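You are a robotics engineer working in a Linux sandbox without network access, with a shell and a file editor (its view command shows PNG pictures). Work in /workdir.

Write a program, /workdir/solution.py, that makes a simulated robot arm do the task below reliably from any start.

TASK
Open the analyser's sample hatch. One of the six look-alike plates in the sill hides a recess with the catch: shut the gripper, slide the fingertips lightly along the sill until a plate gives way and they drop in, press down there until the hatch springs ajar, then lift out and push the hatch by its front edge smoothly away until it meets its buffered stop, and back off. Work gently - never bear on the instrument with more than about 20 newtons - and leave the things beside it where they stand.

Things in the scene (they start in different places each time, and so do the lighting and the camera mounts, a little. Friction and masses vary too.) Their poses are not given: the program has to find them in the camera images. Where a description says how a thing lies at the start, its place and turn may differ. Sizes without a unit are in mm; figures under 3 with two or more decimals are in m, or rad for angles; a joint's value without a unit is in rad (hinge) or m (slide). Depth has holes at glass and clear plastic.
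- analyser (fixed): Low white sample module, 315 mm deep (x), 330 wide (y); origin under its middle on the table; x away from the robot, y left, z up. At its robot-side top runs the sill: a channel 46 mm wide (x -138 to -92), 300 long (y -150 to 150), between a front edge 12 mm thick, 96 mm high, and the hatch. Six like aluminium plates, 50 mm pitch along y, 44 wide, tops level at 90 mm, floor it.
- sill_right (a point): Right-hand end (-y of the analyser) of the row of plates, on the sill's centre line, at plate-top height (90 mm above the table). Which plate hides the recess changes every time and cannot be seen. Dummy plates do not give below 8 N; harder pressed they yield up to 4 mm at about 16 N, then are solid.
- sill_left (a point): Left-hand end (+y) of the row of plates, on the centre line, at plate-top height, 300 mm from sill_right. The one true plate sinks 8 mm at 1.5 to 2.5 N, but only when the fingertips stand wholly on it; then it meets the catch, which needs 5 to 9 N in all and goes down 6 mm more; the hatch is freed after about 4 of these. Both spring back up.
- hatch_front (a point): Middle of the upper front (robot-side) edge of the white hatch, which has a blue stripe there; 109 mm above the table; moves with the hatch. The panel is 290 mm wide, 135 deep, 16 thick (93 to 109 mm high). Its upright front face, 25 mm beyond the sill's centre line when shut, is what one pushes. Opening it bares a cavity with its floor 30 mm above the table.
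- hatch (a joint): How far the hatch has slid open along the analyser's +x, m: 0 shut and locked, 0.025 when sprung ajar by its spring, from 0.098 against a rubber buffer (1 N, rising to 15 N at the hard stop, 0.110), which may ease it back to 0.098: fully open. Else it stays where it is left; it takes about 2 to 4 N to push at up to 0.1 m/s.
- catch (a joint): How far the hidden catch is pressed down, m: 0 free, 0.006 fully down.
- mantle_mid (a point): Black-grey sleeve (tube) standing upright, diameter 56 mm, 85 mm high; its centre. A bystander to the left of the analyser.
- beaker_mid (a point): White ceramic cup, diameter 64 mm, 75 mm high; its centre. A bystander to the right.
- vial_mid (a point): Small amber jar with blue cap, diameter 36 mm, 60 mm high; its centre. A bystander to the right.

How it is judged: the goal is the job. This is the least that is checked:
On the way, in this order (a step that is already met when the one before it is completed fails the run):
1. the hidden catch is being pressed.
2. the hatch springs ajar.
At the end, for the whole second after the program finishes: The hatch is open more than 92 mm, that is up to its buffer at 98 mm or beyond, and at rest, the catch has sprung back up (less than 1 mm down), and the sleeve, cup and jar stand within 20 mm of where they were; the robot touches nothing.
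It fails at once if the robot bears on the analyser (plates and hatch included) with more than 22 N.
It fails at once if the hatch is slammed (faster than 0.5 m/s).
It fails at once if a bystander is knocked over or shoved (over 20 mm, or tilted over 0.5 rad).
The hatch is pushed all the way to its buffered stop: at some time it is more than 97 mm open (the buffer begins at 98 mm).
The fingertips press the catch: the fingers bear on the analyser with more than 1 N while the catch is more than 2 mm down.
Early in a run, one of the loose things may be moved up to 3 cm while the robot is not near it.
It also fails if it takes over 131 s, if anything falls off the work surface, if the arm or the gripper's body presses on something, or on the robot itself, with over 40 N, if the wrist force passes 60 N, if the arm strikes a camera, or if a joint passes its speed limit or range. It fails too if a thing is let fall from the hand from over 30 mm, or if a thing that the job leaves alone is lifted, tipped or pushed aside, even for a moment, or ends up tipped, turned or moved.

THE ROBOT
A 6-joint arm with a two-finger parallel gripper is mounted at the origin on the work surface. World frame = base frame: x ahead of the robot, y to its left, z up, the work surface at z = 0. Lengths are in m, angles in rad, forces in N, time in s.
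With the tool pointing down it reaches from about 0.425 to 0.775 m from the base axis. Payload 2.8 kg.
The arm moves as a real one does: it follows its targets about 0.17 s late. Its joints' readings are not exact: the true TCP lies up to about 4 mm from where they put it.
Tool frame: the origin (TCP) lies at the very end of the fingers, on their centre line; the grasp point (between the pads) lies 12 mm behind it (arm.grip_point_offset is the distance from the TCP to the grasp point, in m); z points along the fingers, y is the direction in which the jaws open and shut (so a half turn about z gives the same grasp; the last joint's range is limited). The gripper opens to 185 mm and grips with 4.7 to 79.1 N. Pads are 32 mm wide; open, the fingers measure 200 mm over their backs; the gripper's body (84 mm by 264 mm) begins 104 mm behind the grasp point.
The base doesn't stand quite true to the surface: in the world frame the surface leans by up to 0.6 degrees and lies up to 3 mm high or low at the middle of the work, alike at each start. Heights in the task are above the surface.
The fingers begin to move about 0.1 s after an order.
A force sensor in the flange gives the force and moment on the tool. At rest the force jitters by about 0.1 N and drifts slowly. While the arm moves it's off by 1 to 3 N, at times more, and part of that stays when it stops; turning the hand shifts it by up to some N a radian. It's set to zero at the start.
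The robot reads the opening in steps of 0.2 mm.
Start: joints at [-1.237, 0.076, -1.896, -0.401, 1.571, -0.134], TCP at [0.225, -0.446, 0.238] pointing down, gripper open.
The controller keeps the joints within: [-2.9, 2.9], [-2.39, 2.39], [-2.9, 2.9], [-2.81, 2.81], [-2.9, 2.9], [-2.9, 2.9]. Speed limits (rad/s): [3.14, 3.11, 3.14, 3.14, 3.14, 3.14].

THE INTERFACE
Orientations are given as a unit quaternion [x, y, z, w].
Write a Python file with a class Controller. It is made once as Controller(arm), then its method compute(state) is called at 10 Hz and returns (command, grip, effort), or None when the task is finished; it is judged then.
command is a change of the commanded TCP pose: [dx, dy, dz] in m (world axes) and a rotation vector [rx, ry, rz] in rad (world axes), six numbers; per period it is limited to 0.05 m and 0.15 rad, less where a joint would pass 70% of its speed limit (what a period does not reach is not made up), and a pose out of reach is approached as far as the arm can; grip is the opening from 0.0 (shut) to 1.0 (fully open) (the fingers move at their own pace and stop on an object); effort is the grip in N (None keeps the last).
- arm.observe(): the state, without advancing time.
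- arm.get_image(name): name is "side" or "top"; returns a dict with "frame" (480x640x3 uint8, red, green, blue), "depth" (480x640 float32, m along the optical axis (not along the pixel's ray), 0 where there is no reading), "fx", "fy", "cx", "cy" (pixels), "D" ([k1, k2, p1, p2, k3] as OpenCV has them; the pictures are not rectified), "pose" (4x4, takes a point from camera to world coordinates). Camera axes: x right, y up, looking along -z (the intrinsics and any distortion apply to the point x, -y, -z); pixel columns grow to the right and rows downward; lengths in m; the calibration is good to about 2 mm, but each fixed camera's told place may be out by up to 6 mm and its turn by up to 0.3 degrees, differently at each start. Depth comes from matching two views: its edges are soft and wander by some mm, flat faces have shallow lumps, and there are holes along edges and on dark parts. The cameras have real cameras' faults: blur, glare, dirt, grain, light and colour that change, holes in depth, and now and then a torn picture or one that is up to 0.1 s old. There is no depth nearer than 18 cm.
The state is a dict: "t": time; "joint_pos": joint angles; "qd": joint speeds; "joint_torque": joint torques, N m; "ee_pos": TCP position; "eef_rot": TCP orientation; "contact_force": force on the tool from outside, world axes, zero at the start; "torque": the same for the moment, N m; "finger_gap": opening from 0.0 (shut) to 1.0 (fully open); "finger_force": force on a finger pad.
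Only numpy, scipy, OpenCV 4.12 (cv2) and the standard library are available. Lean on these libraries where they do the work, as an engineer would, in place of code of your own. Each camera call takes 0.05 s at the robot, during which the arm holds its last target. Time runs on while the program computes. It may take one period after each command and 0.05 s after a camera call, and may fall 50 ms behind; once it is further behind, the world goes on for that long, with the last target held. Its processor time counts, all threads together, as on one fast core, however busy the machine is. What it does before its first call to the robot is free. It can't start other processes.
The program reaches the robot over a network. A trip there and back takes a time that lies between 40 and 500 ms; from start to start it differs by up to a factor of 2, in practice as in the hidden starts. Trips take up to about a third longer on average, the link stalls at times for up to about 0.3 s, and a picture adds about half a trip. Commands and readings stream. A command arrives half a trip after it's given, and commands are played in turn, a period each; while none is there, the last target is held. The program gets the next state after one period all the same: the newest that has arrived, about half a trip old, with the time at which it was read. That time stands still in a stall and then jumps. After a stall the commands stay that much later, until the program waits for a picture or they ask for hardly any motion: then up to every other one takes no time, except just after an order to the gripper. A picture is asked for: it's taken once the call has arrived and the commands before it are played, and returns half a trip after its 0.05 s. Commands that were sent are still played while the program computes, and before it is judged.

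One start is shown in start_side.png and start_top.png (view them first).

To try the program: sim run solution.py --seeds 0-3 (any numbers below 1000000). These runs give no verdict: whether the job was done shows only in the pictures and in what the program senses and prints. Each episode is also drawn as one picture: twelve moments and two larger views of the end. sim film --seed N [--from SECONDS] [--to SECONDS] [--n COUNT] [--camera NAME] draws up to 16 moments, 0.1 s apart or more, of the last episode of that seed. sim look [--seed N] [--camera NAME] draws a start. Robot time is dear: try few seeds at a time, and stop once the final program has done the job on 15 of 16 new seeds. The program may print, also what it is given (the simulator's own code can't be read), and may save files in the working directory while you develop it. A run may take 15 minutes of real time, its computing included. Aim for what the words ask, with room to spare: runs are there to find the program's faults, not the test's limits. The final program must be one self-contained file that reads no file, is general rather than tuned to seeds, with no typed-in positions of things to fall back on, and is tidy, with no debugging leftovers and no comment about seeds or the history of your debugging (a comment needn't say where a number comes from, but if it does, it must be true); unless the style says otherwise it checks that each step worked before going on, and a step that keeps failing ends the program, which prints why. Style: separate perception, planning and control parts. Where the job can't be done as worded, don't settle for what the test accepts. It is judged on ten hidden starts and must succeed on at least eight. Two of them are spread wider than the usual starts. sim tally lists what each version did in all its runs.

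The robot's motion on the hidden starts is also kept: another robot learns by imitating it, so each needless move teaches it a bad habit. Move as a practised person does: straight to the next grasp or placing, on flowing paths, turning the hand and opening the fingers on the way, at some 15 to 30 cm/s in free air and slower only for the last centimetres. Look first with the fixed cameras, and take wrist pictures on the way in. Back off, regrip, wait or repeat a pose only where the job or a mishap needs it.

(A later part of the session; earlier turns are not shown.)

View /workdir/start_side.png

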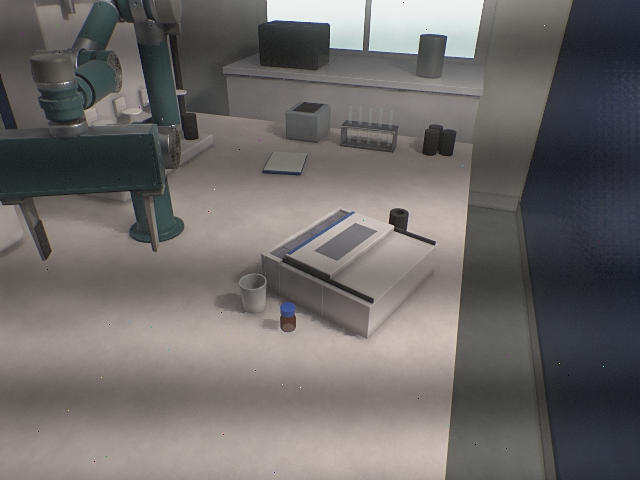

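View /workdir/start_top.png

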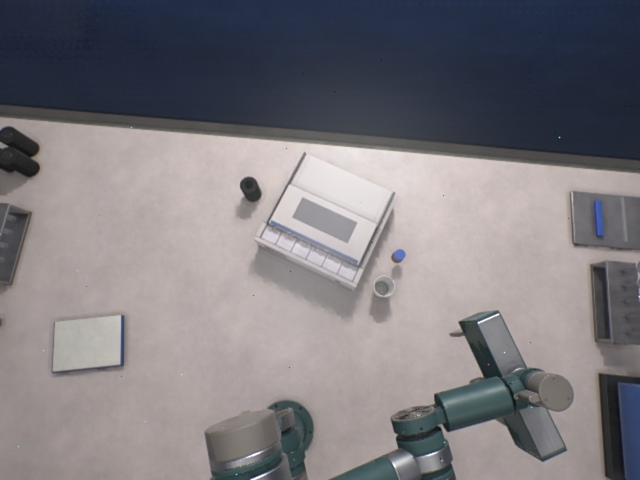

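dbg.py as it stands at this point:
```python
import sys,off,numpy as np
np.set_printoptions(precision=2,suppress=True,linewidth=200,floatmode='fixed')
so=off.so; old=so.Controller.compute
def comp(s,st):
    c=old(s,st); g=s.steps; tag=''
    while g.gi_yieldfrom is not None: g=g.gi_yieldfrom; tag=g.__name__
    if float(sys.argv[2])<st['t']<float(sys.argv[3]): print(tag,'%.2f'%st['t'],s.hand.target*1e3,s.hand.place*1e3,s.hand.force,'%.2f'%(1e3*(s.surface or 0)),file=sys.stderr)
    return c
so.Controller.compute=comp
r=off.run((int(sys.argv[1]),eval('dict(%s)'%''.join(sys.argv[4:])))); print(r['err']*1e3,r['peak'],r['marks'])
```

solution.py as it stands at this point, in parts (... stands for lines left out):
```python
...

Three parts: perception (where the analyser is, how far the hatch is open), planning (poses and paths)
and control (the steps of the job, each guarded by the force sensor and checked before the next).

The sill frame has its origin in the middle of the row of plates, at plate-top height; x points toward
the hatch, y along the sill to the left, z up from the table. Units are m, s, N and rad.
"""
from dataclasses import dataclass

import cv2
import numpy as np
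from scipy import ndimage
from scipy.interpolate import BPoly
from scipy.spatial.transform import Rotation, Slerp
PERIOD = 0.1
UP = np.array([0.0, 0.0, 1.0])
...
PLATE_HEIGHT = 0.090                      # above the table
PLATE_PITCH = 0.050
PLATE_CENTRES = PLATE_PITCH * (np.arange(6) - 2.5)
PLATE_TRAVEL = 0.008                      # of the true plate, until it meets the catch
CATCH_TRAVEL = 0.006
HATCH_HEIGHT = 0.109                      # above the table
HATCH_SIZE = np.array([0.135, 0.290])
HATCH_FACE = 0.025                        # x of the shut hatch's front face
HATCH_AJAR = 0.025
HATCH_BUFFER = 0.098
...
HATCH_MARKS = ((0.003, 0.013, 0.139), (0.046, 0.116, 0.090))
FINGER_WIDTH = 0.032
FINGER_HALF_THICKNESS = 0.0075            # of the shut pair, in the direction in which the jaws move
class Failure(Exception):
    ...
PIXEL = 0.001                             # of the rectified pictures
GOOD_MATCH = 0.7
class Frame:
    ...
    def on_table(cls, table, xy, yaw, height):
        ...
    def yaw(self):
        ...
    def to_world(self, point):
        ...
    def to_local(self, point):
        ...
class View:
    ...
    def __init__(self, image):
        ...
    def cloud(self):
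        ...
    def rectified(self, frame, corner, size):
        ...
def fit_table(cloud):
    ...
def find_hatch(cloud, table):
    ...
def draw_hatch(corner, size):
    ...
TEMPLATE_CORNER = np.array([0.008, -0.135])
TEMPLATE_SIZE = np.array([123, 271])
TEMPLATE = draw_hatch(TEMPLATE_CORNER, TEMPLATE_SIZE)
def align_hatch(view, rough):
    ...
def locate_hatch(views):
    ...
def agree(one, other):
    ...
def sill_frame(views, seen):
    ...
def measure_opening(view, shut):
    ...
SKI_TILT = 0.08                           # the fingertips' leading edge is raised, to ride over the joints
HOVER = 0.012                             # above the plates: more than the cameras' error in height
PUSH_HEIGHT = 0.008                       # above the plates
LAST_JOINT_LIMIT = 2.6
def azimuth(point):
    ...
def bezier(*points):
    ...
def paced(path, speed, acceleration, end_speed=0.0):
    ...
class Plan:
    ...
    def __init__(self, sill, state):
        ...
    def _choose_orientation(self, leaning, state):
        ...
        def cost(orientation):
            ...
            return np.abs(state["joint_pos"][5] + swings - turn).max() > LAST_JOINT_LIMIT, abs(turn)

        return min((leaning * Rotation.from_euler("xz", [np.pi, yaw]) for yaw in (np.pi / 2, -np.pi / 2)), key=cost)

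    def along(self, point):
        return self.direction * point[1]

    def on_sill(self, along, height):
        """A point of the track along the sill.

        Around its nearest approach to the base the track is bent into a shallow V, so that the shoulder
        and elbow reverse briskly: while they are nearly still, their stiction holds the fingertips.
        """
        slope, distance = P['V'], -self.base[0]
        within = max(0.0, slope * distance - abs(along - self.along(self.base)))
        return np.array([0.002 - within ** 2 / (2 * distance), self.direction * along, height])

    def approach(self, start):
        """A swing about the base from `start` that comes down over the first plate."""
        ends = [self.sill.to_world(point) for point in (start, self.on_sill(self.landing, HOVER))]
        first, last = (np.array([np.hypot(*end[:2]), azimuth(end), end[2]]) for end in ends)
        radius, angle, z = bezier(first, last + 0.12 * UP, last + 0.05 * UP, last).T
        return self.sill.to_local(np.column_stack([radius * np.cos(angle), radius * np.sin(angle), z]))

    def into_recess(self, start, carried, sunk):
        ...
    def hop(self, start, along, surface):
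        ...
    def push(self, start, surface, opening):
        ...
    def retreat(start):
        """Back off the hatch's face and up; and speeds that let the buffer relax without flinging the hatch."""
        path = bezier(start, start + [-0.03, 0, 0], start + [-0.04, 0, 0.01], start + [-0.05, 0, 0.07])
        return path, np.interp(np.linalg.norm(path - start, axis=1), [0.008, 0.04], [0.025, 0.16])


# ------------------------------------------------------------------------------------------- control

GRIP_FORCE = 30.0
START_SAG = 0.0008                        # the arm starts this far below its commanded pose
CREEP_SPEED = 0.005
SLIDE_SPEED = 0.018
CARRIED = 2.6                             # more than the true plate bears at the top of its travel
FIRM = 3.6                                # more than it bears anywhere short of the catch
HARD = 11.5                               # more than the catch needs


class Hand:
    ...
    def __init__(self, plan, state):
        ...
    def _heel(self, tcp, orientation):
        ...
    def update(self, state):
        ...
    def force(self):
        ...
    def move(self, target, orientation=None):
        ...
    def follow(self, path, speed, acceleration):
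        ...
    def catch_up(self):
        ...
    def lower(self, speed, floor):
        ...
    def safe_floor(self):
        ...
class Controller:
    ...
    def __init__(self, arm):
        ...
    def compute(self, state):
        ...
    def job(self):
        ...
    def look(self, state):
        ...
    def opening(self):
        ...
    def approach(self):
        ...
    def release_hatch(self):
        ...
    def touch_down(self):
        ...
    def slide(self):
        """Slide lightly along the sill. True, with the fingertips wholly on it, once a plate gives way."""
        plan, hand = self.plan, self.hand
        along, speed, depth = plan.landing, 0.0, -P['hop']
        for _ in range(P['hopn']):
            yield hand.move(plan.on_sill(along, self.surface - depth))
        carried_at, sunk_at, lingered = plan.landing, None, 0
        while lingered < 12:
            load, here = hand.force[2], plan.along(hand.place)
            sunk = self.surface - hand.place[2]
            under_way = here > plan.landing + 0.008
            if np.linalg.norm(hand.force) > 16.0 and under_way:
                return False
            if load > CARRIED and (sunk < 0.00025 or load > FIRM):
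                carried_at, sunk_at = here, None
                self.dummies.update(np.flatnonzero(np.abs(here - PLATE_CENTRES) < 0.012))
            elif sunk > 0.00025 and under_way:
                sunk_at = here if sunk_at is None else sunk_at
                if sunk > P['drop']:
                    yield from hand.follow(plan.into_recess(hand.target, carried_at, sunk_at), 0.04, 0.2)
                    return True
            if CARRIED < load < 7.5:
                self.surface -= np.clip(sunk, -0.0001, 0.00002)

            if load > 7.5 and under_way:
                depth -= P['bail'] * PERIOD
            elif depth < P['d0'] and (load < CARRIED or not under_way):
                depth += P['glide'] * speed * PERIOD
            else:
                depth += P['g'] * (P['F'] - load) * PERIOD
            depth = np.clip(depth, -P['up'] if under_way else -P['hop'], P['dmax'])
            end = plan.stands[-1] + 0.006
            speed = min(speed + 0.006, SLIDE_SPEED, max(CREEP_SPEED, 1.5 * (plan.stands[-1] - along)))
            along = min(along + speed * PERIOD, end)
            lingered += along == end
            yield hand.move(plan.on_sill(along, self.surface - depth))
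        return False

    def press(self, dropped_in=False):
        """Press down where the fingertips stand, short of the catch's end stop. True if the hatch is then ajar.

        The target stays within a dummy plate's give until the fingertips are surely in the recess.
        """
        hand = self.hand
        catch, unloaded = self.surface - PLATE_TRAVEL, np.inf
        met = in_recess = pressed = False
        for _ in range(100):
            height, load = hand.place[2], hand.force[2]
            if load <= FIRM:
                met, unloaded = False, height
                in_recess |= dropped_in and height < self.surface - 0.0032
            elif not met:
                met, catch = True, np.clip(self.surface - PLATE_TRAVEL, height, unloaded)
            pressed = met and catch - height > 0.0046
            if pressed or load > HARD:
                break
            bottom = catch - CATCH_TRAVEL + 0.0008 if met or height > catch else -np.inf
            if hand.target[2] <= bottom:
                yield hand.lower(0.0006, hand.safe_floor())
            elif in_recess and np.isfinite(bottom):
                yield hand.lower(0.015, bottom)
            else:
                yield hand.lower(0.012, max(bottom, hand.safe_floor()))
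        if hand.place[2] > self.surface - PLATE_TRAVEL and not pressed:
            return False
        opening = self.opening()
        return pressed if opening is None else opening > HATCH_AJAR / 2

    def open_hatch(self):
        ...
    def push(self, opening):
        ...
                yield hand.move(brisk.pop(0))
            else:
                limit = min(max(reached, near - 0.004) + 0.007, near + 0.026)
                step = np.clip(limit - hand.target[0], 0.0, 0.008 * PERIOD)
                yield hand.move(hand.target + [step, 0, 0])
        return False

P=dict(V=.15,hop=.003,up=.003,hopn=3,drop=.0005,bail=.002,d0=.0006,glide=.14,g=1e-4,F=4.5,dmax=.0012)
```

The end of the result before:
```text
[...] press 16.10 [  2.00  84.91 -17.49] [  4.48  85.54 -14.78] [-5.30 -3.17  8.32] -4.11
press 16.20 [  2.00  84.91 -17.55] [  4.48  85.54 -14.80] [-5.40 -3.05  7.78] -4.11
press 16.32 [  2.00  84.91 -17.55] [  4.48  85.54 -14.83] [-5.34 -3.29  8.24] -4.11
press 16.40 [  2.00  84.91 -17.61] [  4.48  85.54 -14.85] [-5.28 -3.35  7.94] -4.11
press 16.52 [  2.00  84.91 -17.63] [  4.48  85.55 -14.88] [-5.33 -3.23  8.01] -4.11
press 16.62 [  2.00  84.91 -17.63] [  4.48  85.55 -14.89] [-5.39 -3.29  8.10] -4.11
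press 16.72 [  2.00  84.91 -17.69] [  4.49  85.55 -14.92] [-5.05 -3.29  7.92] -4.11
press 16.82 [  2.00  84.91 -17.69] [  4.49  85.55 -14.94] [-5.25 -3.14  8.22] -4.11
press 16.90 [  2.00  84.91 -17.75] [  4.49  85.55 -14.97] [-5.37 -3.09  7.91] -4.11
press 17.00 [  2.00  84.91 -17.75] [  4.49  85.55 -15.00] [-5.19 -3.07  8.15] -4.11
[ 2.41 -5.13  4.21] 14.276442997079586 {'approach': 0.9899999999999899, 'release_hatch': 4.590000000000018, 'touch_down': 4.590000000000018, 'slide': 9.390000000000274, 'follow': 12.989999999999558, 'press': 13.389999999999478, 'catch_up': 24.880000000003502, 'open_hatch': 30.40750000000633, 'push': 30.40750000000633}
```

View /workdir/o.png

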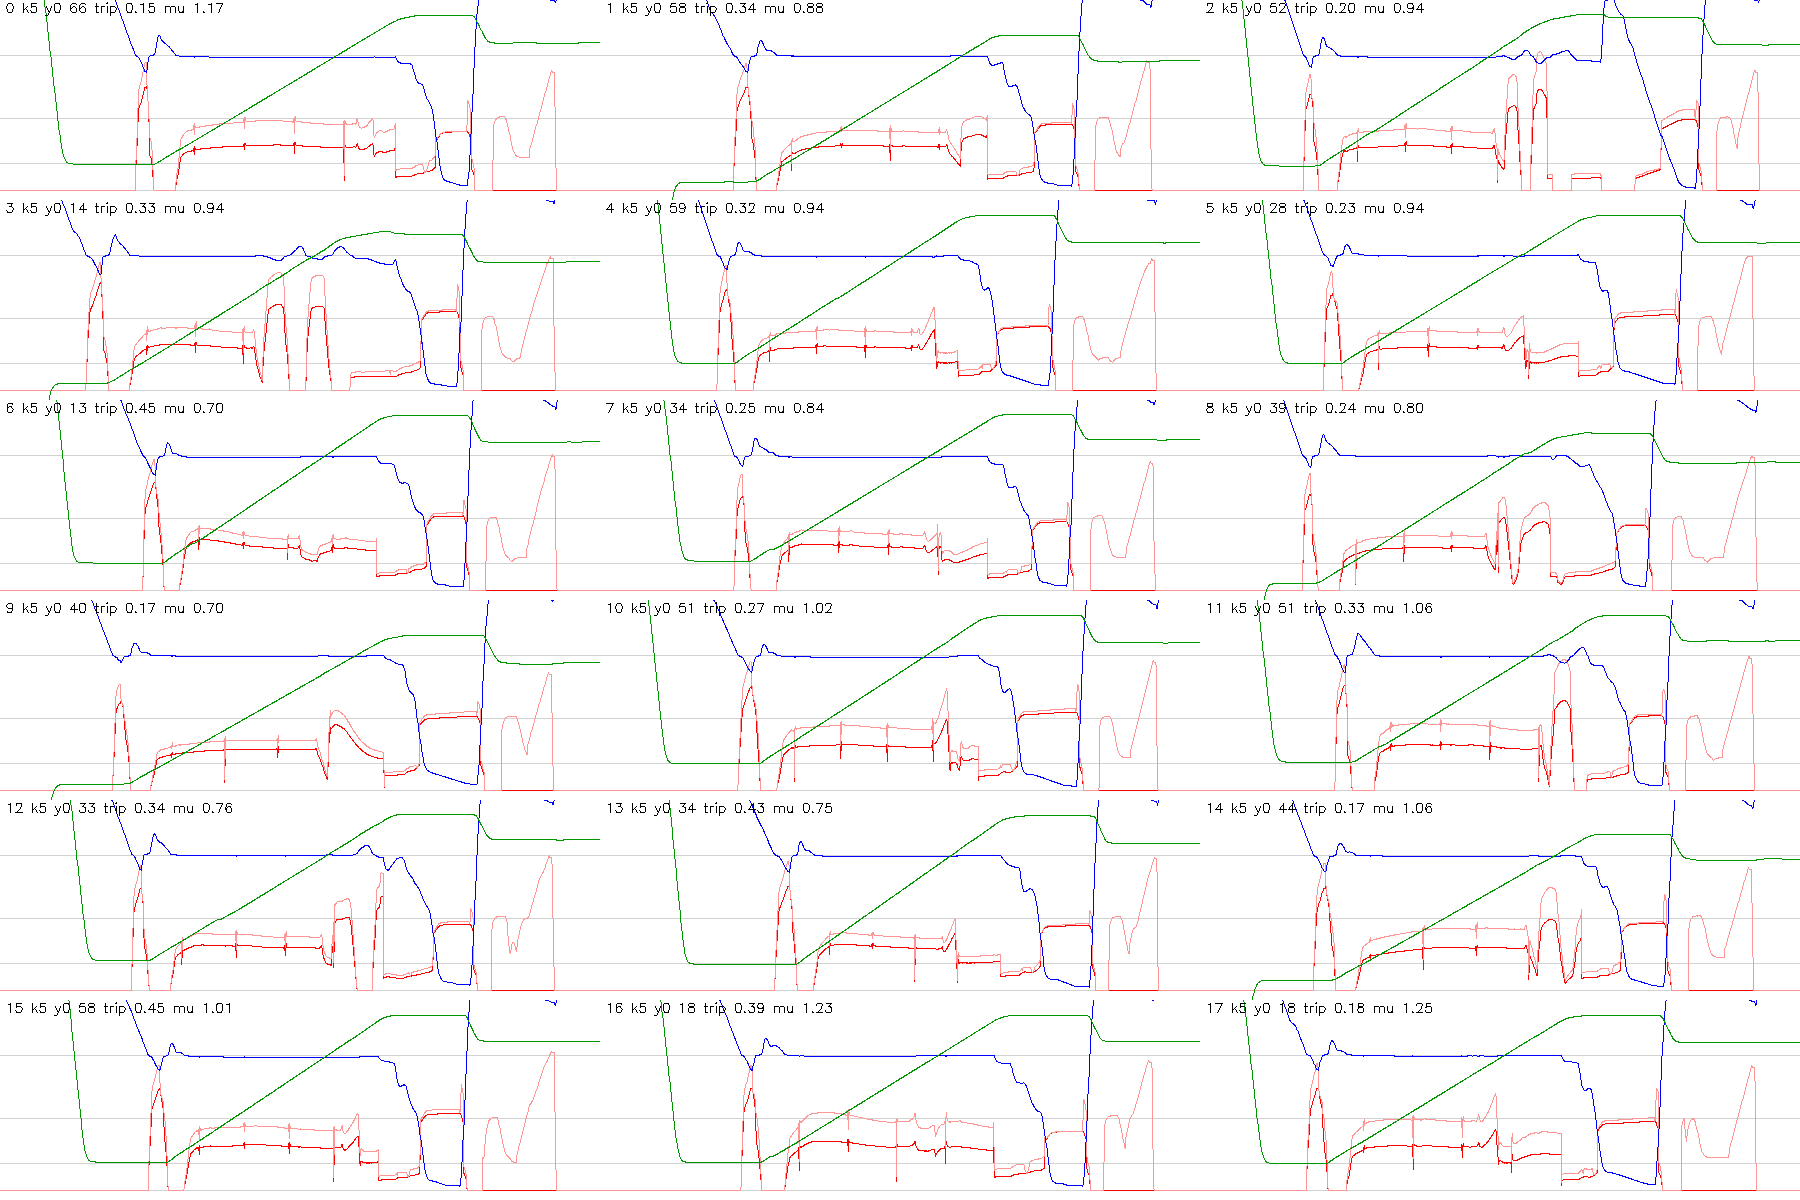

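```bash
cd /workdir; python3 - <<'E'
s=open('tail.py').read()
i=s.index('        catch, unloaded = self.surface'); j=s.index('        if hand.place[2] > self.surface - PLATE_TRAVEL and')
s=s[:i]+'''        catch, unloaded = self.surface - PLATE_TRAVEL, np.inf
        met = in_recess = pressed = False
        targets = deque([np.inf], maxlen=LONGEST_DELAY)
        for _ in range(100):
            height, load = hand.place[2], hand.force[2]
            if load <= FIRM:
                met, unloaded = False, height
                in_recess |= dropped_in and height < self.surface - 0.0032
                catch = min(catch, height)
            elif not met:
                met, catch = True, np.clip(catch, height, unloaded)
            pressed = met and catch - height > 0.0046
            if pressed or load > HARD:
                break
            shortfall = max(0.0, height - targets[0])      # what the joints' stiction keeps back
            floor = catch - CATCH_TRAVEL + 0.0006 - shortfall
            yield hand.lower(0.012, floor if in_recess else max(floor, hand.safe_floor()))
            targets.append(hand.target[2])
'''+s[j:]
s=s.replace("GRIP_FORCE = 30.0\n","GRIP_FORCE = 30.0\nLONGEST_DELAY = 12                        # periods from a command to the reading that shows it carried out\n")
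s=s.replace("elif depth < P['d0'] and","elif depth < P['d0' if along < plan.along(plan.base) else 'd0o'] and").replace("P['dmax'])","P['dmax' if along < plan.along(plan.base) + P['sw'] else 'dmaxo'])").replace("dmax=.0012)","dmax=.0012,d0o=.0006,dmaxo=.0012,sw=0.)")
open('tail.py','w').write(s)
s=open('head.py').read().replace("from dataclasses","from collections import deque\nfrom dataclasses"); open('head.py','w').write(s)
E
cat head.py tail.py > solution.py; B=mid=1,last=1; python3 off.py 0-40 $B $B,bail=.001 $B,bail=.0006 $B,bail=.001,d0o=.0003 $B,bail=.001,d0o=.0003,dmaxo=.0006,sw=.01 $B,bail=.001,d0o=-.001,dmaxo=.0006,sw=.01 $B,bail=.001,V=0 $B,bail=.001,V=.1 $B,bail=.001,V=.2 $B,bail=.001,F=4 $B,bail=.001,F=5.3,dmax=.0016,dmaxo=.0016 $B,bail=.001,g=5e-5
```

```text
29 False peak 29.5 t 39.5 k 5 Nmax 18.5 lost 0.02 heavy 0.09 maxh 107 y0 24 [0.2 0.9 1. ] The hatch is not free yet; trying the plates one by one.
mid=1,last=1 ok 39 / 40 fallback 6 {'peak': 15.134, 't': 35.102, 'Nmax': 8.143, 'lost': 0.053, 'heavy': 0.049}
29 False peak 29.5 t 39.5 k 5 Nmax 18.5 lost 0.02 heavy 0.09 maxh 107 y0 24 [0.2 0.9 1. ] The hatch is not free yet; trying the plates one by one.
32 True peak 19.2 t 41.6 k 5 Nmax 13.3 lost 0.00 heavy 0.14 maxh 107 y0 13 [-2.5  7.   5.7] The hatch is not free yet; trying the plates one by one.
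mid=1,last=1,bail=.001 ok 39 / 40 fallback 2 {'peak': 15.048, 't': 34.604, 'Nmax': 8.034, 'lost': 0.025, 'heavy': 0.053}
29 False peak 29.5 t 39.5 k 5 Nmax 18.5 lost 0.02 heavy 0.09 maxh 107 y0 24 [0.2 0.9 1. ] The hatch is not free yet; trying the plates one by one.
32 True peak 20.0 t 41.6 k 5 Nmax 13.9 lost 0.00 heavy 0.16 maxh 107 y0 13 [-2.5  7.   5.7] The hatch is not free yet; trying the plates one by one.
mid=1,last=1,bail=.0006 ok 39 / 40 fallback 2 {'peak': 15.052, 't': 34.688, 'Nmax': 8.008, 'lost': 0.01, 'heavy': 0.043}
29 False peak 29.5 t 39.5 k 5 Nmax 18.5 lost 0.02 heavy 0.09 maxh 107 y0 24 [0.2 0.9 1. ] The hatch is not free yet; trying the plates one by one.
32 True peak 19.2 t 41.6 k 5 Nmax 13.3 lost 0.00 heavy 0.14 maxh 107 y0 13 [-2.5  7.   5.7] The hatch is not free yet; trying the plates one by one.
mid=1,last=1,bail=.001,d0o=.0003 ok 39 / 40 fallback 2 {'peak': 15.029, 't': 34.659, 'Nmax': 7.951, 'lost': 0.024, 'heavy': 0.048}
29 False peak 29.1 t 39.5 k 5 Nmax 18.3 lost 0.02 heavy 0.09 maxh 107 y0 24 [0.2 0.9 1. ] The hatch is not free yet; trying the plates one by one.
mid=1,last=1,bail=.001,d0o=.0003,dmaxo=.0006,sw=.01 ok 39 / 40 fallback 3 {'peak': 15.007, 't': 35.185, 'Nmax': 7.581, 'lost': 0.026, 'heavy': 0.029}
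29 False peak 29.1 t 39.5 k 5 Nmax 18.3 lost 0.02 heavy 0.09 maxh 107 y0 24 [0.2 0.9 1. ] The hatch is not free yet; trying the plates one by one.
mid=1,last=1,bail=.001,d0o=-.001,dmaxo=.0006,sw=.01 ok 39 / 40 fallback 5 {'peak': 14.979, 't': 35.318, 'Nmax': 7.5, 'lost': 0.032, 'heavy': 0.021}
24 True peak 19.5 t 42.9 k 5 Nmax 15.6 lost 0.02 heavy 0.19 maxh 107 y0 1 [-1.3 -0.9  2. ] The hatch is not free yet; trying the plates one by one.
31 True peak 20.4 t 44.2 k 5 Nmax 13.5 lost 0.02 heavy 0.14 maxh 108 y0 5 [ 2.9 -1.   2.7] The hatch is not free yet; trying the plates one by one.
36 True peak 21.1 t 38.4 k 5 Nmax 14.5 lost 0.06 heavy 0.12 maxh 107 y0 11 [ 4.3 -0.5  1.2] The hatch is not free yet; trying the plates one by one.
mid=1,last=1,bail=.001,V=0 ok 40 / 40 fallback 16 {'peak': 15.706, 't': 36.428, 'Nmax': 10.232, 'lost': 0.058, 'heavy': 0.101}
16 True peak 21.8 t 40.7 k 5 Nmax 13.7 lost 0.00 heavy 0.11 maxh 107 y0 18 [6.9 1.5 1.9] The hatch is not free yet; trying the plates one by one.
29 False peak 29.2 t 39.8 k 5 Nmax 18.3 lost 0.05 heavy 0.11 maxh 107 y0 24 [0.2 0.9 1. ] The hatch is not free yet; trying the plates one by one.
32 False peak 26.2 t 41.6 k 5 Nmax 18.3 lost 0.04 heavy 0.13 maxh 107 y0 13 [-2.5  7.   5.7] The hatch is not free yet; trying the plates one by one.
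36 True peak 19.5 t 37.5 k 5 Nmax 13.3 lost 0.04 heavy 0.14 maxh 106 y0 11 [ 4.3 -0.5  1.2] The hatch is not free yet; trying the plates one by one.
mid=1,last=1,bail=.001,V=.1 ok 38 / 40 fallback 8 {'peak': 15.839, 't': 35.36, 'Nmax': 9.971, 'lost': 0.037, 'heavy': 0.081}
29 False peak 29.3 t 39.6 k 5 Nmax 18.4 lost 0.00 heavy 0.11 maxh 107 y0 24 [0.2 0.9 1. ] The hatch is not free yet; trying the plates one by one.
mid=1,last=1,bail=.001,V=.2 ok 39 / 40 fallback 3 {'peak': 15.01, 't': 34.537, 'Nmax': 7.57, 'lost': 0.01, 'heavy': 0.027}
29 False peak 29.8 t 39.5 k 5 Nmax 18.7 lost 0.03 heavy 0.09 maxh 107 y0 24 [0.2 0.9 1. ] The hatch is not free yet; trying the plates one by one.
32 True peak 20.8 t 42.0 k 5 Nmax 14.5 lost 0.01 heavy 0.14 maxh 106 y0 13 [-2.5  7.   5.7] The hatch is not free yet; trying the plates one by one.
mid=1,last=1,bail=.001,F=4 ok 39 / 40 fallback 2 {'peak': 15.088, 't': 34.758, 'Nmax': 8.048, 'lost': 0.029, 'heavy': 0.055}
29 False peak 29.7 t 39.5 k 5 Nmax 18.6 lost 0.01 heavy 0.09 maxh 107 y0 24 [0.2 0.9 1. ] The hatch is not free yet; trying the plates one by one.
32 True peak 19.3 t 41.6 k 5 Nmax 13.4 lost 0.00 heavy 0.13 maxh 107 y0 13 [-2.5  7.   5.7] The hatch is not free yet; trying the plates one by one.
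mid=1,last=1,bail=.001,F=5.3,dmax=.0016,dmaxo=.0016 ok 39 / 40 fallback 2 {'peak': 15.136, 't': 34.569, 'Nmax': 8.267, 'lost': 0.014, 'heavy': 0.046}
29 False peak 29.3 t 39.5 k 5 Nmax 18.4 lost 0.01 heavy 0.09 maxh 107 y0 24 [0.2 0.9 1. ] The hatch is not free yet; trying the plates one by one.
mid=1,last=1,bail=.001,g=5e-5 ok 39 / 40 fallback 3 {'peak': 14.989, 't': 34.852, 'Nmax': 7.905, 'lost': 0.022, 'heavy': 0.046}
```

```bash
cd /workdir; python3 dbg.py 29 18.5 25 mid=1,last=1,bail=.001 2>&1; python3 dbg.py 32 18.5 25 mid=1,last=1,bail=.001 2>&1
```

```text
slide 18.50 [  0.00 -49.20  -1.79] [ -2.17 -34.30  -1.03] [0.20 0.29 0.24] -1.09
slide 18.60 [  0.17 -51.00  -1.81] [ -2.15 -35.86  -1.13] [-0.22  5.52  4.37] -1.11
slide 18.70 [  0.33 -52.80  -1.81] [ -2.09 -37.27  -1.19] [-0.54  8.71  6.87] -1.13
slide 18.76 [  0.48 -54.60  -1.71] [ -2.05 -37.98  -1.22] [-1.00 10.44  8.08] -1.13
slide 18.88 [  0.62 -56.40  -1.61] [ -2.02 -39.56  -1.33] [-0.13 11.40  8.88] -1.13
slide 18.98 [  0.76 -58.20  -1.51] [ -2.06 -41.15  -1.48] [ 0.31 11.60  9.43] -1.13
follow 19.08 [  0.76 -58.20  -0.19] [ -2.01 -42.80  -1.59] [-0.49 13.08 10.66] -1.13
follow 19.20 [  0.76 -58.20   3.77] [ -1.74 -44.05  -1.59] [-3.22 18.68 15.24] -1.13
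follow 19.26 [  0.81 -58.80   8.14] [ -1.59 -44.64  -1.58] [-4.62 20.95 17.02] -1.13
follow 19.36 [  0.82 -58.99   4.19] [ -1.31 -45.80  -1.54] [-5.46 22.32 18.33] -1.13
follow 19.48 [  0.82 -59.00   2.87] [ -0.95 -47.70  -1.45] [-4.85 22.47 18.63] -1.13
catch_up 19.58 [  0.82 -59.00   2.87] [ -0.85 -50.06  -1.53] [ 0.05 11.76  9.38] -1.13
catch_up 19.66 [  0.82 -59.00   2.87] [ -0.79 -51.90  -1.59] [-0.22 11.73  9.37] -1.13
catch_up 19.80 [  0.82 -59.00   2.87] [ -0.56 -54.44  -1.41] [-1.67 11.24  8.76] -1.13
catch_up 19.86 [  0.82 -59.00   2.87] [ -0.35 -55.15  -1.22] [-2.66 10.04  8.00] -1.13
catch_up 19.98 [  0.82 -59.00   2.87] [ -0.89 -57.41  -0.14] [ 0.12  0.28 -0.34] -1.13
press 20.08 [  0.82 -59.00   1.67] [ -0.74 -58.71   2.89] [ 0.19 -0.11 -0.18] -1.13
press 20.18 [  0.82 -59.00   0.47] [ -0.50 -59.21   3.40] [-0.04  0.14 -0.17] -1.13
press 20.26 [  0.82 -59.00   0.41] [ -0.50 -59.34   3.41] [ 0.02 -0.19  0.01] -1.13
press 20.36 [  0.82 -59.00   0.41] [ -0.20 -59.46   3.54] [-0.12  0.02  0.01] -1.13
press 20.46 [  0.82 -59.00   0.36] [  0.05 -59.52   3.36] [ 0.09 -0.20 -0.23] -1.13
press 20.58 [  0.82 -59.00   0.08] [  0.24 -59.56   3.08] [-0.13 -0.12 -0.26] -1.13
press 20.66 [  0.82 -59.00  -0.03] [  0.37 -59.59   2.97] [ 0.18 -0.21 -0.10] -1.13
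press 20.80 [  0.82 -59.00  -0.23] [  0.65 -59.64   2.77] [ 0.33 -0.32 -0.37] -1.13
press 20.88 [  0.82 -59.00  -0.54] [  1.09 -59.73   2.46] [ 0.11  0.04 -0.29] -1.13
press 20.98 [  0.82 -59.00  -1.01] [  1.82 -59.88   1.99] [ 0.10  0.27 -0.07] -1.13
press 21.08 [  0.82 -59.00  -1.29] [  2.23 -59.96   1.71] [ 0.44 -0.10 -0.22] -1.13
press 21.18 [  0.82 -59.00  -1.41] [  2.41 -60.00   1.59] [ 0.14 -0.09  0.23] -1.13
press 21.28 [  0.82 -59.00  -1.49] [  2.52 -60.02   1.51] [ 0.18 -0.07 -0.13] -1.13
press 21.36 [  0.82 -59.00  -1.57] [  2.64 -60.05   1.43] [-0.04  0.24 -0.24] -1.13
press 21.48 [  0.82 -59.00  -1.87] [  2.53 -59.99   1.13] [-0.13 -0.13 -0.28] -1.13
press 21.58 [  0.82 -59.00  -2.33] [  2.15 -59.84   0.67] [ 0.12  0.31 -0.04] -1.13
press 21.70 [  0.82 -59.00  -2.95] [  1.73 -59.67   0.05] [ 0.07  0.04 -0.15] -1.13
press 21.80 [  0.82 -59.00  -3.50] [  1.48 -59.57  -0.50] [0.25 0.13 0.06] -1.13
press 21.86 [  0.82 -59.00  -3.77] [  1.37 -59.52  -0.77] [ 0.20 -0.17  0.23] -1.13
press 21.98 [  0.82 -59.00  -4.06] [  1.30 -59.49  -1.06] [-0.39  0.13  2.02] -1.13
press 22.06 [  0.82 -59.00  -4.10] [  1.34 -59.49  -1.10] [-1.25  0.18  2.94] -1.13
press 22.16 [  0.82 -59.00  -4.13] [  1.38 -59.50  -1.13] [-2.30  0.33  4.44] -1.13
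press 22.30 [  0.82 -59.00  -4.13] [  1.51 -59.53  -1.24] [-4.49  1.18  8.72] -1.13
press 22.38 [  0.82 -59.00  -4.13] [  1.53 -59.53  -1.45] [-5.13  1.11  9.18] -1.13
press 22.48 [  0.82 -59.00  -4.13] [  1.56 -59.53  -1.89] [-5.59  0.86  9.95] -1.13
press 22.60 [  0.82 -59.00  -4.13] [  1.59 -59.53  -2.43] [-6.56  0.34 11.06] -1.13
press 22.68 [  0.82 -59.00  -4.13] [  1.60 -59.54  -2.71] [-6.57  1.06 11.37] -1.13
follow 22.78 [  0.82 -59.00  -2.63] [  1.62 -59.54  -3.01] [-6.80  1.06 12.15] -1.13
follow 22.90 [  0.82 -59.00   1.86] [  1.63 -59.54  -3.18] [-7.45  0.88 12.42] -1.13
follow 22.98 [  0.93 -63.85   6.60] [  1.64 -59.54  -3.25] [-7.18  0.83 12.34] -1.13
follow 23.06 [  1.18 -74.15   8.44] [  1.64 -59.54  -3.28] [-7.31  0.93 12.11] -1.13
follow 23.16 [  1.48 -86.86   8.84] [  1.64 -59.54  -3.30] [-7.10  1.03 12.55] -1.13
follow 23.26 [  1.72 -97.31   8.04] [  1.64 -59.54  -3.30] [-7.13  1.25 12.24] -1.13
follow 23.40 [   1.90 -104.62    6.45] [  1.64 -59.54  -3.31] [-7.43  1.10 12.50] -1.13
follow 23.46 [   1.99 -108.47    4.24] [  1.64 -59.54  -3.31] [-7.41  1.10 12.59] -1.13
follow 23.56 [   2.00 -109.00    2.87] [  1.63 -59.54  -3.32] [-7.14  1.22 12.46] -1.13
catch_up 23.68 [   2.00 -109.00    2.87] [  1.03 -59.57  -1.59] [4.68 1.56 9.46] -1.13
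catch_up 23.78 [   2.00 -109.00    2.87] [ -0.91 -61.74   0.21] [-0.08  0.01  0.27] -1.13
catch_up 23.90 [   2.00 -109.00    2.87] [ -0.84 -70.30   3.51] [-0.04  0.06 -0.15] -1.13
catch_up 23.98 [   2.00 -109.00    2.87] [ -0.23 -78.50   5.15] [ 0.06  0.11 -0.16] -1.13
catch_up 24.08 [   2.00 -109.00    2.87] [  0.72 -88.98   6.91] [ 0.10 -0.24 -0.12] -1.13
catch_up 24.20 [   2.00 -109.00    2.87] [  0.67 -98.94   6.76] [ 0.03 -0.19 -0.07] -1.13
catch_up 24.28 [   2.00 -109.00    2.87] [   0.80 -103.52    5.52] [-0.11 -0.03  0.11] -1.13
catch_up 24.36 [   2.00 -109.00    2.87] [   1.12 -106.26    4.37] [-0.10  0.07 -0.60] -1.13
press 24.46 [   2.00 -109.00    1.67] [   1.51 -107.97    3.55] [-0.39  0.17 -0.22] -1.13
press 24.56 [   2.00 -109.00    0.47] [   1.74 -108.72    3.17] [-0.13 -0.19 -0.24] -1.13
press 24.68 [   2.00 -109.00   -0.05] [   1.90 -109.10    2.95] [ 0.11 -0.02  0.03] -1.13
press 24.78 [   2.00 -109.00   -0.13] [   1.98 -109.23    2.87] [-0.03  0.20  0.03] -1.13
press 24.88 [   2.00 -109.00   -0.17] [   2.03 -109.29    2.83] [ 0.34 -0.01 -0.15] -1.13
press 24.98 [   2.00 -109.00   -0.20] [   2.07 -109.32    2.80] [ 0.26 -0.09 -0.21] -1.13
[0.24 0.86 1.01] 29.499577016790802 {'approach': 1.1949999999999856, 'release_hatch': 4.495000000000003, 'touch_down': 4.495000000000003, 'slide': 7.99500000000055, 'follow': 19.295000000000645, 'catch_up': 19.7950000000009, 'press': 20.295000000001156, 'open_hatch': 31.357500000006816, 'push': 31.357500000006816}
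slide 18.54 [ -3.00 -15.00  -6.41] [-0.43  0.55 -5.82] [0.58 5.01 4.79] -5.82
slide 18.62 [ -2.74 -16.80  -6.41] [-0.60 -0.90 -5.82] [0.89 4.79 4.64] -5.82
slide 18.72 [ -2.48 -18.60  -6.40] [-0.83 -2.71 -5.82] [0.59 4.94 4.92] -5.82
slide 18.82 [ -2.24 -20.40  -6.40] [-1.06 -4.52 -5.82] [0.84 4.89 4.37] -5.82
slide 18.92 [ -2.00 -22.20  -6.40] [-1.30 -6.33 -5.81] [0.47 5.00 4.65] -5.81
slide 19.04 [ -1.76 -24.00  -6.39] [-1.59 -8.50 -5.81] [0.48 4.56 4.55] -5.81
slide 19.12 [ -1.54 -25.80  -6.39] [-1.80 -9.95 -5.81] [0.65 4.84 4.43] -5.81
slide 19.22 [ -1.32 -27.60  -6.39] [ -2.02 -11.76  -5.81] [0.21 4.85 4.65] -5.81
slide 19.32 [ -1.11 -29.40  -6.38] [ -2.06 -13.56  -5.80] [0.02 4.66 4.22] -5.80
slide 19.44 [ -0.90 -31.20  -6.36] [ -2.09 -15.77  -5.76] [0.36 3.15 3.21] -5.76
slide 19.50 [ -0.71 -33.00  -6.37] [ -2.11 -16.88  -5.75] [0.26 3.05 2.92] -5.75
slide 19.62 [ -0.51 -34.80  -6.39] [ -2.17 -19.08  -5.74] [0.00 2.61 2.50] -5.75
slide 19.74 [ -0.33 -36.60  -6.42] [ -2.25 -21.37  -5.72] [0.29 2.25 1.45] -5.75
slide 19.74 [ -0.15 -38.40  -6.45] [ -2.25 -21.37  -5.72] [0.29 2.25 1.45] -5.75
slide 19.90 [  0.02 -40.20  -6.47] [ -2.36 -24.37  -5.78] [-0.15  4.32  3.99] -5.77
slide 20.00 [  0.18 -42.00  -6.47] [ -2.34 -25.99  -5.83] [-0.43  6.33  6.26] -5.79
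slide 20.12 [  0.33 -43.80  -6.37] [ -2.34 -27.94  -5.88] [0.15 9.04 8.23] -5.79
slide 20.22 [  0.48 -45.60  -6.27] [ -2.35 -29.46  -5.97] [0.08 9.48 8.99] -5.79
slide 20.30 [  0.63 -47.40  -6.17] [ -2.32 -30.80  -6.05] [-0.31  9.64  9.10] -5.79
slide 20.40 [  0.76 -49.20  -6.07] [ -2.22 -32.53  -6.12] [-0.40  9.78  9.59] -5.79
slide 20.54 [  0.89 -51.00  -5.97] [ -2.02 -35.00  -6.20] [-0.71  9.64  9.14] -5.79
slide 20.64 [  1.01 -52.80  -5.87] [ -1.84 -36.74  -6.23] [-0.84 10.49 10.79] -5.79
follow 20.70 [  1.01 -52.80  -4.83] [ -1.68 -37.60  -6.20] [-1.97 11.94 11.69] -5.79
follow 20.84 [  1.01 -52.80  -1.68] [ -1.29 -39.69  -6.07] [-2.70 13.21 13.65] -5.79
follow 20.94 [  1.09 -54.16   3.28] [ -1.03 -41.39  -5.93] [-1.83 13.43 13.03] -5.79
follow 21.00 [  1.33 -58.25   2.30] [ -0.90 -42.48  -5.86] [-1.69 12.63 12.18] -5.79
follow 21.12 [  1.37 -58.96  -0.75] [ -0.80 -44.86  -5.92] [-0.56  9.59  8.84] -5.79
follow 21.20 [  1.37 -59.00  -1.79] [ -0.70 -46.35  -5.87] [-0.46  8.51  8.64] -5.79
catch_up 21.32 [  1.37 -59.00  -1.79] [ -0.57 -48.61  -5.83] [-0.42  6.87  6.63] -5.79
catch_up 21.44 [  1.37 -59.00  -1.79] [ -0.47 -51.04  -5.64] [ 0.07  0.42 -0.03] -5.79
catch_up 21.54 [  1.37 -59.00  -1.79] [ -0.29 -52.56  -5.45] [0.30 0.30 0.12] -5.79
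catch_up 21.60 [  1.37 -59.00  -1.79] [ -0.35 -52.93  -4.99] [-0.08  0.07 -0.24] -5.79
catch_up 21.72 [  1.37 -59.00  -1.79] [  0.07 -54.41  -1.42] [-0.17  0.09 -0.08] -5.79
catch_up 21.82 [  1.37 -59.00  -1.79] [  0.49 -56.86  -0.24] [ 0.11 -0.23  0.09] -5.79
catch_up 21.92 [  1.37 -59.00  -1.79] [  0.46 -58.30  -0.13] [-0.00 -0.04 -0.04] -5.79
press 22.00 [  1.37 -59.00  -2.99] [  0.94 -58.96  -0.15] [0.12 0.08 0.27] -5.79
press 22.10 [  1.37 -59.00  -3.45] [  1.39 -59.38  -0.45] [-0.05  0.32 -0.03] -5.79
press 22.20 [  1.37 -59.00  -3.74] [  1.67 -59.58  -0.74] [ 0.08 -0.08  0.19] -5.79
press 22.32 [  1.37 -59.00  -3.99] [  1.86 -59.69  -0.99] [-0.24 -0.09 -0.09] -5.79
press 22.42 [  1.37 -59.00  -4.13] [  1.95 -59.73  -1.13] [-0.23  0.09 -0.13] -5.79
press 22.50 [  1.37 -59.00  -4.21] [  2.00 -59.74  -1.21] [-0.09 -0.34 -0.04] -5.79
press 22.64 [  1.37 -59.00  -4.29] [  2.06 -59.76  -1.29] [-0.27 -0.08 -0.17] -5.79
press 22.70 [  1.37 -59.00  -4.35] [  2.12 -59.77  -1.35] [ 0.03 -0.28  0.01] -5.79
press 22.82 [  1.37 -59.00  -4.73] [  2.64 -59.89  -1.73] [-0.04 -0.23  0.21] -5.79
press 22.90 [  1.37 -59.00  -4.97] [  2.95 -59.97  -1.97] [ 0.11 -0.14  0.25] -5.79
press 23.02 [  1.37 -59.00  -5.60] [  2.77 -59.93  -2.60] [-0.03 -0.00 -0.28] -5.79
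press 23.12 [  1.37 -59.00  -6.16] [  2.43 -59.85  -3.16] [ 0.05 -0.11  0.00] -5.79
press 23.22 [  1.37 -59.00  -6.58] [  2.13 -59.76  -3.58] [-0.33  0.06  0.32] -5.79
press 23.34 [  1.37 -59.00  -6.93] [  1.88 -59.64  -3.93] [0.06 0.14 0.31] -5.79
press 23.40 [  1.37 -59.00  -7.06] [  1.79 -59.59  -4.06] [-0.02  0.09 -0.11] -5.79
press 23.52 [  1.37 -59.00  -7.29] [  1.67 -59.51  -4.29] [-0.01  0.19 -0.10] -5.79
press 23.62 [  1.37 -59.00  -7.58] [  1.61 -59.46  -4.58] [0.42 0.06 0.15] -5.79
press 23.70 [  1.37 -59.00  -7.83] [  1.57 -59.44  -4.83] [-0.17 -0.05  0.30] -5.79
press 23.80 [  1.37 -59.00  -8.29] [  1.54 -59.41  -5.29] [ 0.00 -0.25  0.20] -5.79
press 23.92 [  1.37 -59.00  -8.77] [  1.64 -59.43  -5.77] [-2.12  0.57  3.93] -5.79
press 24.04 [  1.37 -59.00  -8.77] [  1.82 -59.47  -5.97] [-5.91  1.19  9.41] -5.79
press 24.12 [  1.37 -59.00  -8.77] [  1.83 -59.47  -6.19] [-5.96  1.31  9.07] -5.79
press 24.20 [  1.37 -59.00  -8.77] [  1.84 -59.47  -6.36] [-6.01  1.39  9.20] -5.79
press 24.32 [  1.37 -59.00  -8.77] [  1.85 -59.47  -6.62] [-6.19  1.24 10.09] -5.79
press 24.42 [  1.37 -59.00  -8.77] [  1.86 -59.47  -6.86] [-6.54  1.45 10.66] -5.79
press 24.50 [  1.37 -59.00  -8.77] [  1.87 -59.48  -7.05] [-6.92  1.60 10.89] -5.79
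press 24.60 [  1.37 -59.00  -8.77] [  1.89 -59.48  -7.39] [-7.30  1.29 11.09] -5.79
follow 24.74 [  1.37 -59.00  -7.27] [  1.92 -59.48  -7.85] [-7.79  1.26 12.32] -5.79
follow 24.82 [  1.37 -59.00  -2.78] [  1.92 -59.48  -7.96] [-8.35  1.46 12.75] -5.79
follow 24.90 [  1.43 -63.87   1.94] [  1.93 -59.48  -8.02] [-8.13  1.39 12.73] -5.79
[-2.47  6.95  5.71] 19.15787773588711 {'approach': 1.1199999999999872, 'release_hatch': 4.520000000000007, 'touch_down': 4.520000000000007, 'slide': 9.920000000000169, 'follow': 20.920000000001476, 'catch_up': 21.520000000001783, 'press': 22.22000000000214, 'open_hatch': 33.15500000000609, 'push': 33.15500000000609}
```

```bash
cd /workdir; python3 - <<'E'
s=open('tail.py').read()
i=s.index('    def on_sill'); j=s.index('    def approach(self, start)')
s=s[:i]+'''    def _lay_track(self):
        """The turning point, and x as a function of `along`.

        The shoulder and elbow stick when they reverse or nearly stand still. So the track leaves the sill's
        centre line by a few millimetres, to keep nearing the base at a clear rate up to a turning point and
        to leave it as clearly after. That point lies where the heel has just tried a plate.
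        """
        nearest = self.along(self.base)
        turning = min(PLATE_CENTRES - PLATE_PITCH / 2 + P['tp'], key=lambda along: abs(along - nearest))
        along = np.arange(self.stands[0], self.stands[-1] + 0.002, 0.001)
        straight = (along - nearest) / -self.base[0]
        wanted = np.where(along < turning, np.minimum(straight, -P['V']), np.maximum(straight, P['V']))
        x = np.cumsum(wanted - straight) * 0.001
        return turning, (along, x - (x.max() + x.min()) / 2)

    def on_sill(self, along, height):
        return np.array([np.interp(along, *self.track), self.direction * along, height])

'''+s[j:]
s=s.replace("end wall\n","end wall\n        self.turning, self.track = self._lay_track()\n")
s=s.replace("""            if load > 7.5 and under_way:
                depth -=""","""            if plan.turning - P['pre'] < along < plan.turning + P['s1']:
                depth = max(depth - P['rate'], -P['lift'])
            elif load > 7.5 and under_way:
                depth -=""")
s=s.replace("along < plan.along(plan.base) else","along < plan.turning else").replace("along < plan.along(plan.base) + P['sw']","along < plan.turning")
s=s.replace("sw=0.)","tp=.014,pre=0.,s1=.016,lift=.001,rate=.001)").replace("bail=.002","bail=.001").replace("V=.15","V=.12")
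open('tail.py','w').write(s)
E
cat head.py tail.py > solution.py; B=mid=1,last=1; python3 off.py 0-40 $B,V=.15 $B,V=.09 $B,s1=.010 $B,s1=.022 $B,lift=.0003  $B,lift=.002 $B,d0o=.0003,dmaxo=.0006 $B,d0o=.0003,dmaxo=.0007,lift=.0005,s1=.02  $B
```

View /workdir/o.png

```text
16 True peak 22.0 t 41.3 k 5 Nmax 13.8 lost 0.13 heavy 0.11 maxh 107 y0 18 [6.9 1.5 1.9] The hatch is not free yet; trying the plates one by one.
17 True peak 19.9 t 36.2 k 5 Nmax 12.4 lost 0.13 heavy 0.06 maxh 106 y0 18 [-7.2 -0.1 -2.8] The hatch is not free yet; trying the plates one by one.
27 True peak 21.9 t 35.1 k 5 Nmax 14.0 lost 0.15 heavy 0.05 maxh 106 y0 24 [ 3.3  0.6 -0.6] The hatch is not free yet; trying the plates one by one.
29 False peak 27.8 t 39.3 k 5 Nmax 17.4 lost 0.14 heavy 0.10 maxh 106 y0 24 [0.2 0.9 1. ] The hatch is not free yet; trying the plates one by one.
32 False peak 22.5 t 42.0 k 5 Nmax 15.6 lost 0.14 heavy 0.08 maxh 106 y0 13 [-2.5  7.   5.7] The hatch is not free yet; trying the plates one by one.
36 True peak 20.8 t 37.9 k 5 Nmax 14.3 lost 0.14 heavy 0.10 maxh 107 y0 11 [ 4.3 -0.5  1.2] The hatch is not free yet; trying the plates one by one.
mid=1,last=1,V=.15 ok 38 / 40 fallback 9 {'peak': 15.94, 't': 35.112, 'Nmax': 9.278, 'lost': 0.109, 'heavy': 0.041}
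29 True peak 19.3 t 40.3 k 5 Nmax 12.1 lost 0.17 heavy 0.10 maxh 107 y0 24 [0.2 0.9 1. ] The hatch is not free yet; trying the plates one by one.
mid=1,last=1,V=.09 ok 40 / 40 fallback 1 {'peak': 14.651, 't': 34.204, 'Nmax': 6.567, 'lost': 0.117, 'heavy': 0.006}
mid=1,last=1,s1=.010 ok 40 / 40 fallback 2 {'peak': 14.68, 't': 34.293, 'Nmax': 7.469, 'lost': 0.097, 'heavy': 0.016}
16 False peak 22.8 t 41.3 k 5 Nmax 14.4 lost 0.16 heavy 0.10 maxh 107 y0 18 [6.9 1.5 1.9] The hatch is not free yet; trying the plates one by one.
27 True peak 20.1 t 35.1 k 5 Nmax 12.9 lost 0.16 heavy 0.04 maxh 106 y0 24 [ 3.3  0.6 -0.6] The hatch is not free yet; trying the plates one by one.
29 False peak 29.8 t 39.5 k 5 Nmax 18.7 lost 0.17 heavy 0.08 maxh 107 y0 24 [0.2 0.9 1. ] The hatch is not free yet; trying the plates one by one.
36 False peak 22.7 t 38.5 k 5 Nmax 15.5 lost 0.20 heavy 0.10 maxh 107 y0 11 [ 4.3 -0.5  1.2] The hatch is not free yet; trying the plates one by one.
mid=1,last=1,s1=.022 ok 37 / 40 fallback 8 {'peak': 15.745, 't': 34.99, 'Nmax': 8.859, 'lost': 0.129, 'heavy': 0.039}
29 False peak 27.1 t 39.6 k 5 Nmax 17.0 lost 0.13 heavy 0.10 maxh 107 y0 24 [0.2 0.9 1. ] The hatch is not free yet; trying the plates one by one.
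32 False peak 22.6 t 42.0 k 5 Nmax 15.6 lost 0.13 heavy 0.10 maxh 106 y0 13 [-2.5  7.   5.7] The hatch is not free yet; trying the plates one by one.
36 True peak 19.7 t 38.0 k 5 Nmax 13.5 lost 0.13 heavy 0.12 maxh 107 y0 11 [ 4.3 -0.5  1.2] The hatch is not free yet; trying the plates one by one.
mid=1,last=1,lift=.0003 ok 38 / 40 fallback 6 {'peak': 15.447, 't': 34.783, 'Nmax': 8.963, 'lost': 0.08, 'heavy': 0.043}
29 False peak 28.9 t 39.9 k 5 Nmax 18.2 lost 0.22 heavy 0.08 maxh 106 y0 24 [0.2 0.9 1. ] The hatch is not free yet; trying the plates one by one.
mid=1,last=1,lift=.002 ok 39 / 40 fallback 1 {'peak': 14.871, 't': 34.161, 'Nmax': 6.371, 'lost': 0.151, 'heavy': 0.003}
mid=1,last=1,d0o=.0003,dmaxo=.0006 ok 40 / 40 fallback 1 {'peak': 14.527, 't': 34.198, 'Nmax': 6.601, 'lost': 0.11, 'heavy': 0.005}
16 True peak 19.3 t 41.3 k 5 Nmax 12.2 lost 0.12 heavy 0.10 maxh 107 y0 18 [6.9 1.5 1.9] The hatch is not free yet; trying the plates one by one.
29 False peak 27.5 t 39.5 k 5 Nmax 17.3 lost 0.15 heavy 0.09 maxh 107 y0 24 [0.2 0.9 1. ] The hatch is not free yet; trying the plates one by one.
32 False peak 22.2 t 42.0 k 5 Nmax 15.5 lost 0.15 heavy 0.08 maxh 106 y0 13 [-2.5  7.   5.7] The hatch is not free yet; trying the plates one by one.
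36 True peak 20.3 t 38.0 k 5 Nmax 13.9 lost 0.15 heavy 0.10 maxh 107 y0 11 [ 4.3 -0.5  1.2] The hatch is not free yet; trying the plates one by one.
mid=1,last=1,d0o=.0003,dmaxo=.0007,lift=.0005,s1=.02 ok 38 / 40 fallback 7 {'peak': 15.519, 't': 35.162, 'Nmax': 8.582, 'lost': 0.098, 'heavy': 0.03}
29 False peak 24.9 t 39.5 k 5 Nmax 15.6 lost 0.14 heavy 0.10 maxh 107 y0 24 [0.2 0.9 1. ] The hatch is not free yet; trying the plates one by one.
32 True peak 19.4 t 42.0 k 5 Nmax 13.5 lost 0.15 heavy 0.07 maxh 106 y0 13 [-2.5  7.   5.7] The hatch is not free yet; trying the plates one by one.
mid=1,last=1 ok 39 / 40 fallback 5 {'peak': 15.169, 't': 34.614, 'Nmax': 8.044, 'lost': 0.112, 'heavy': 0.023}
```

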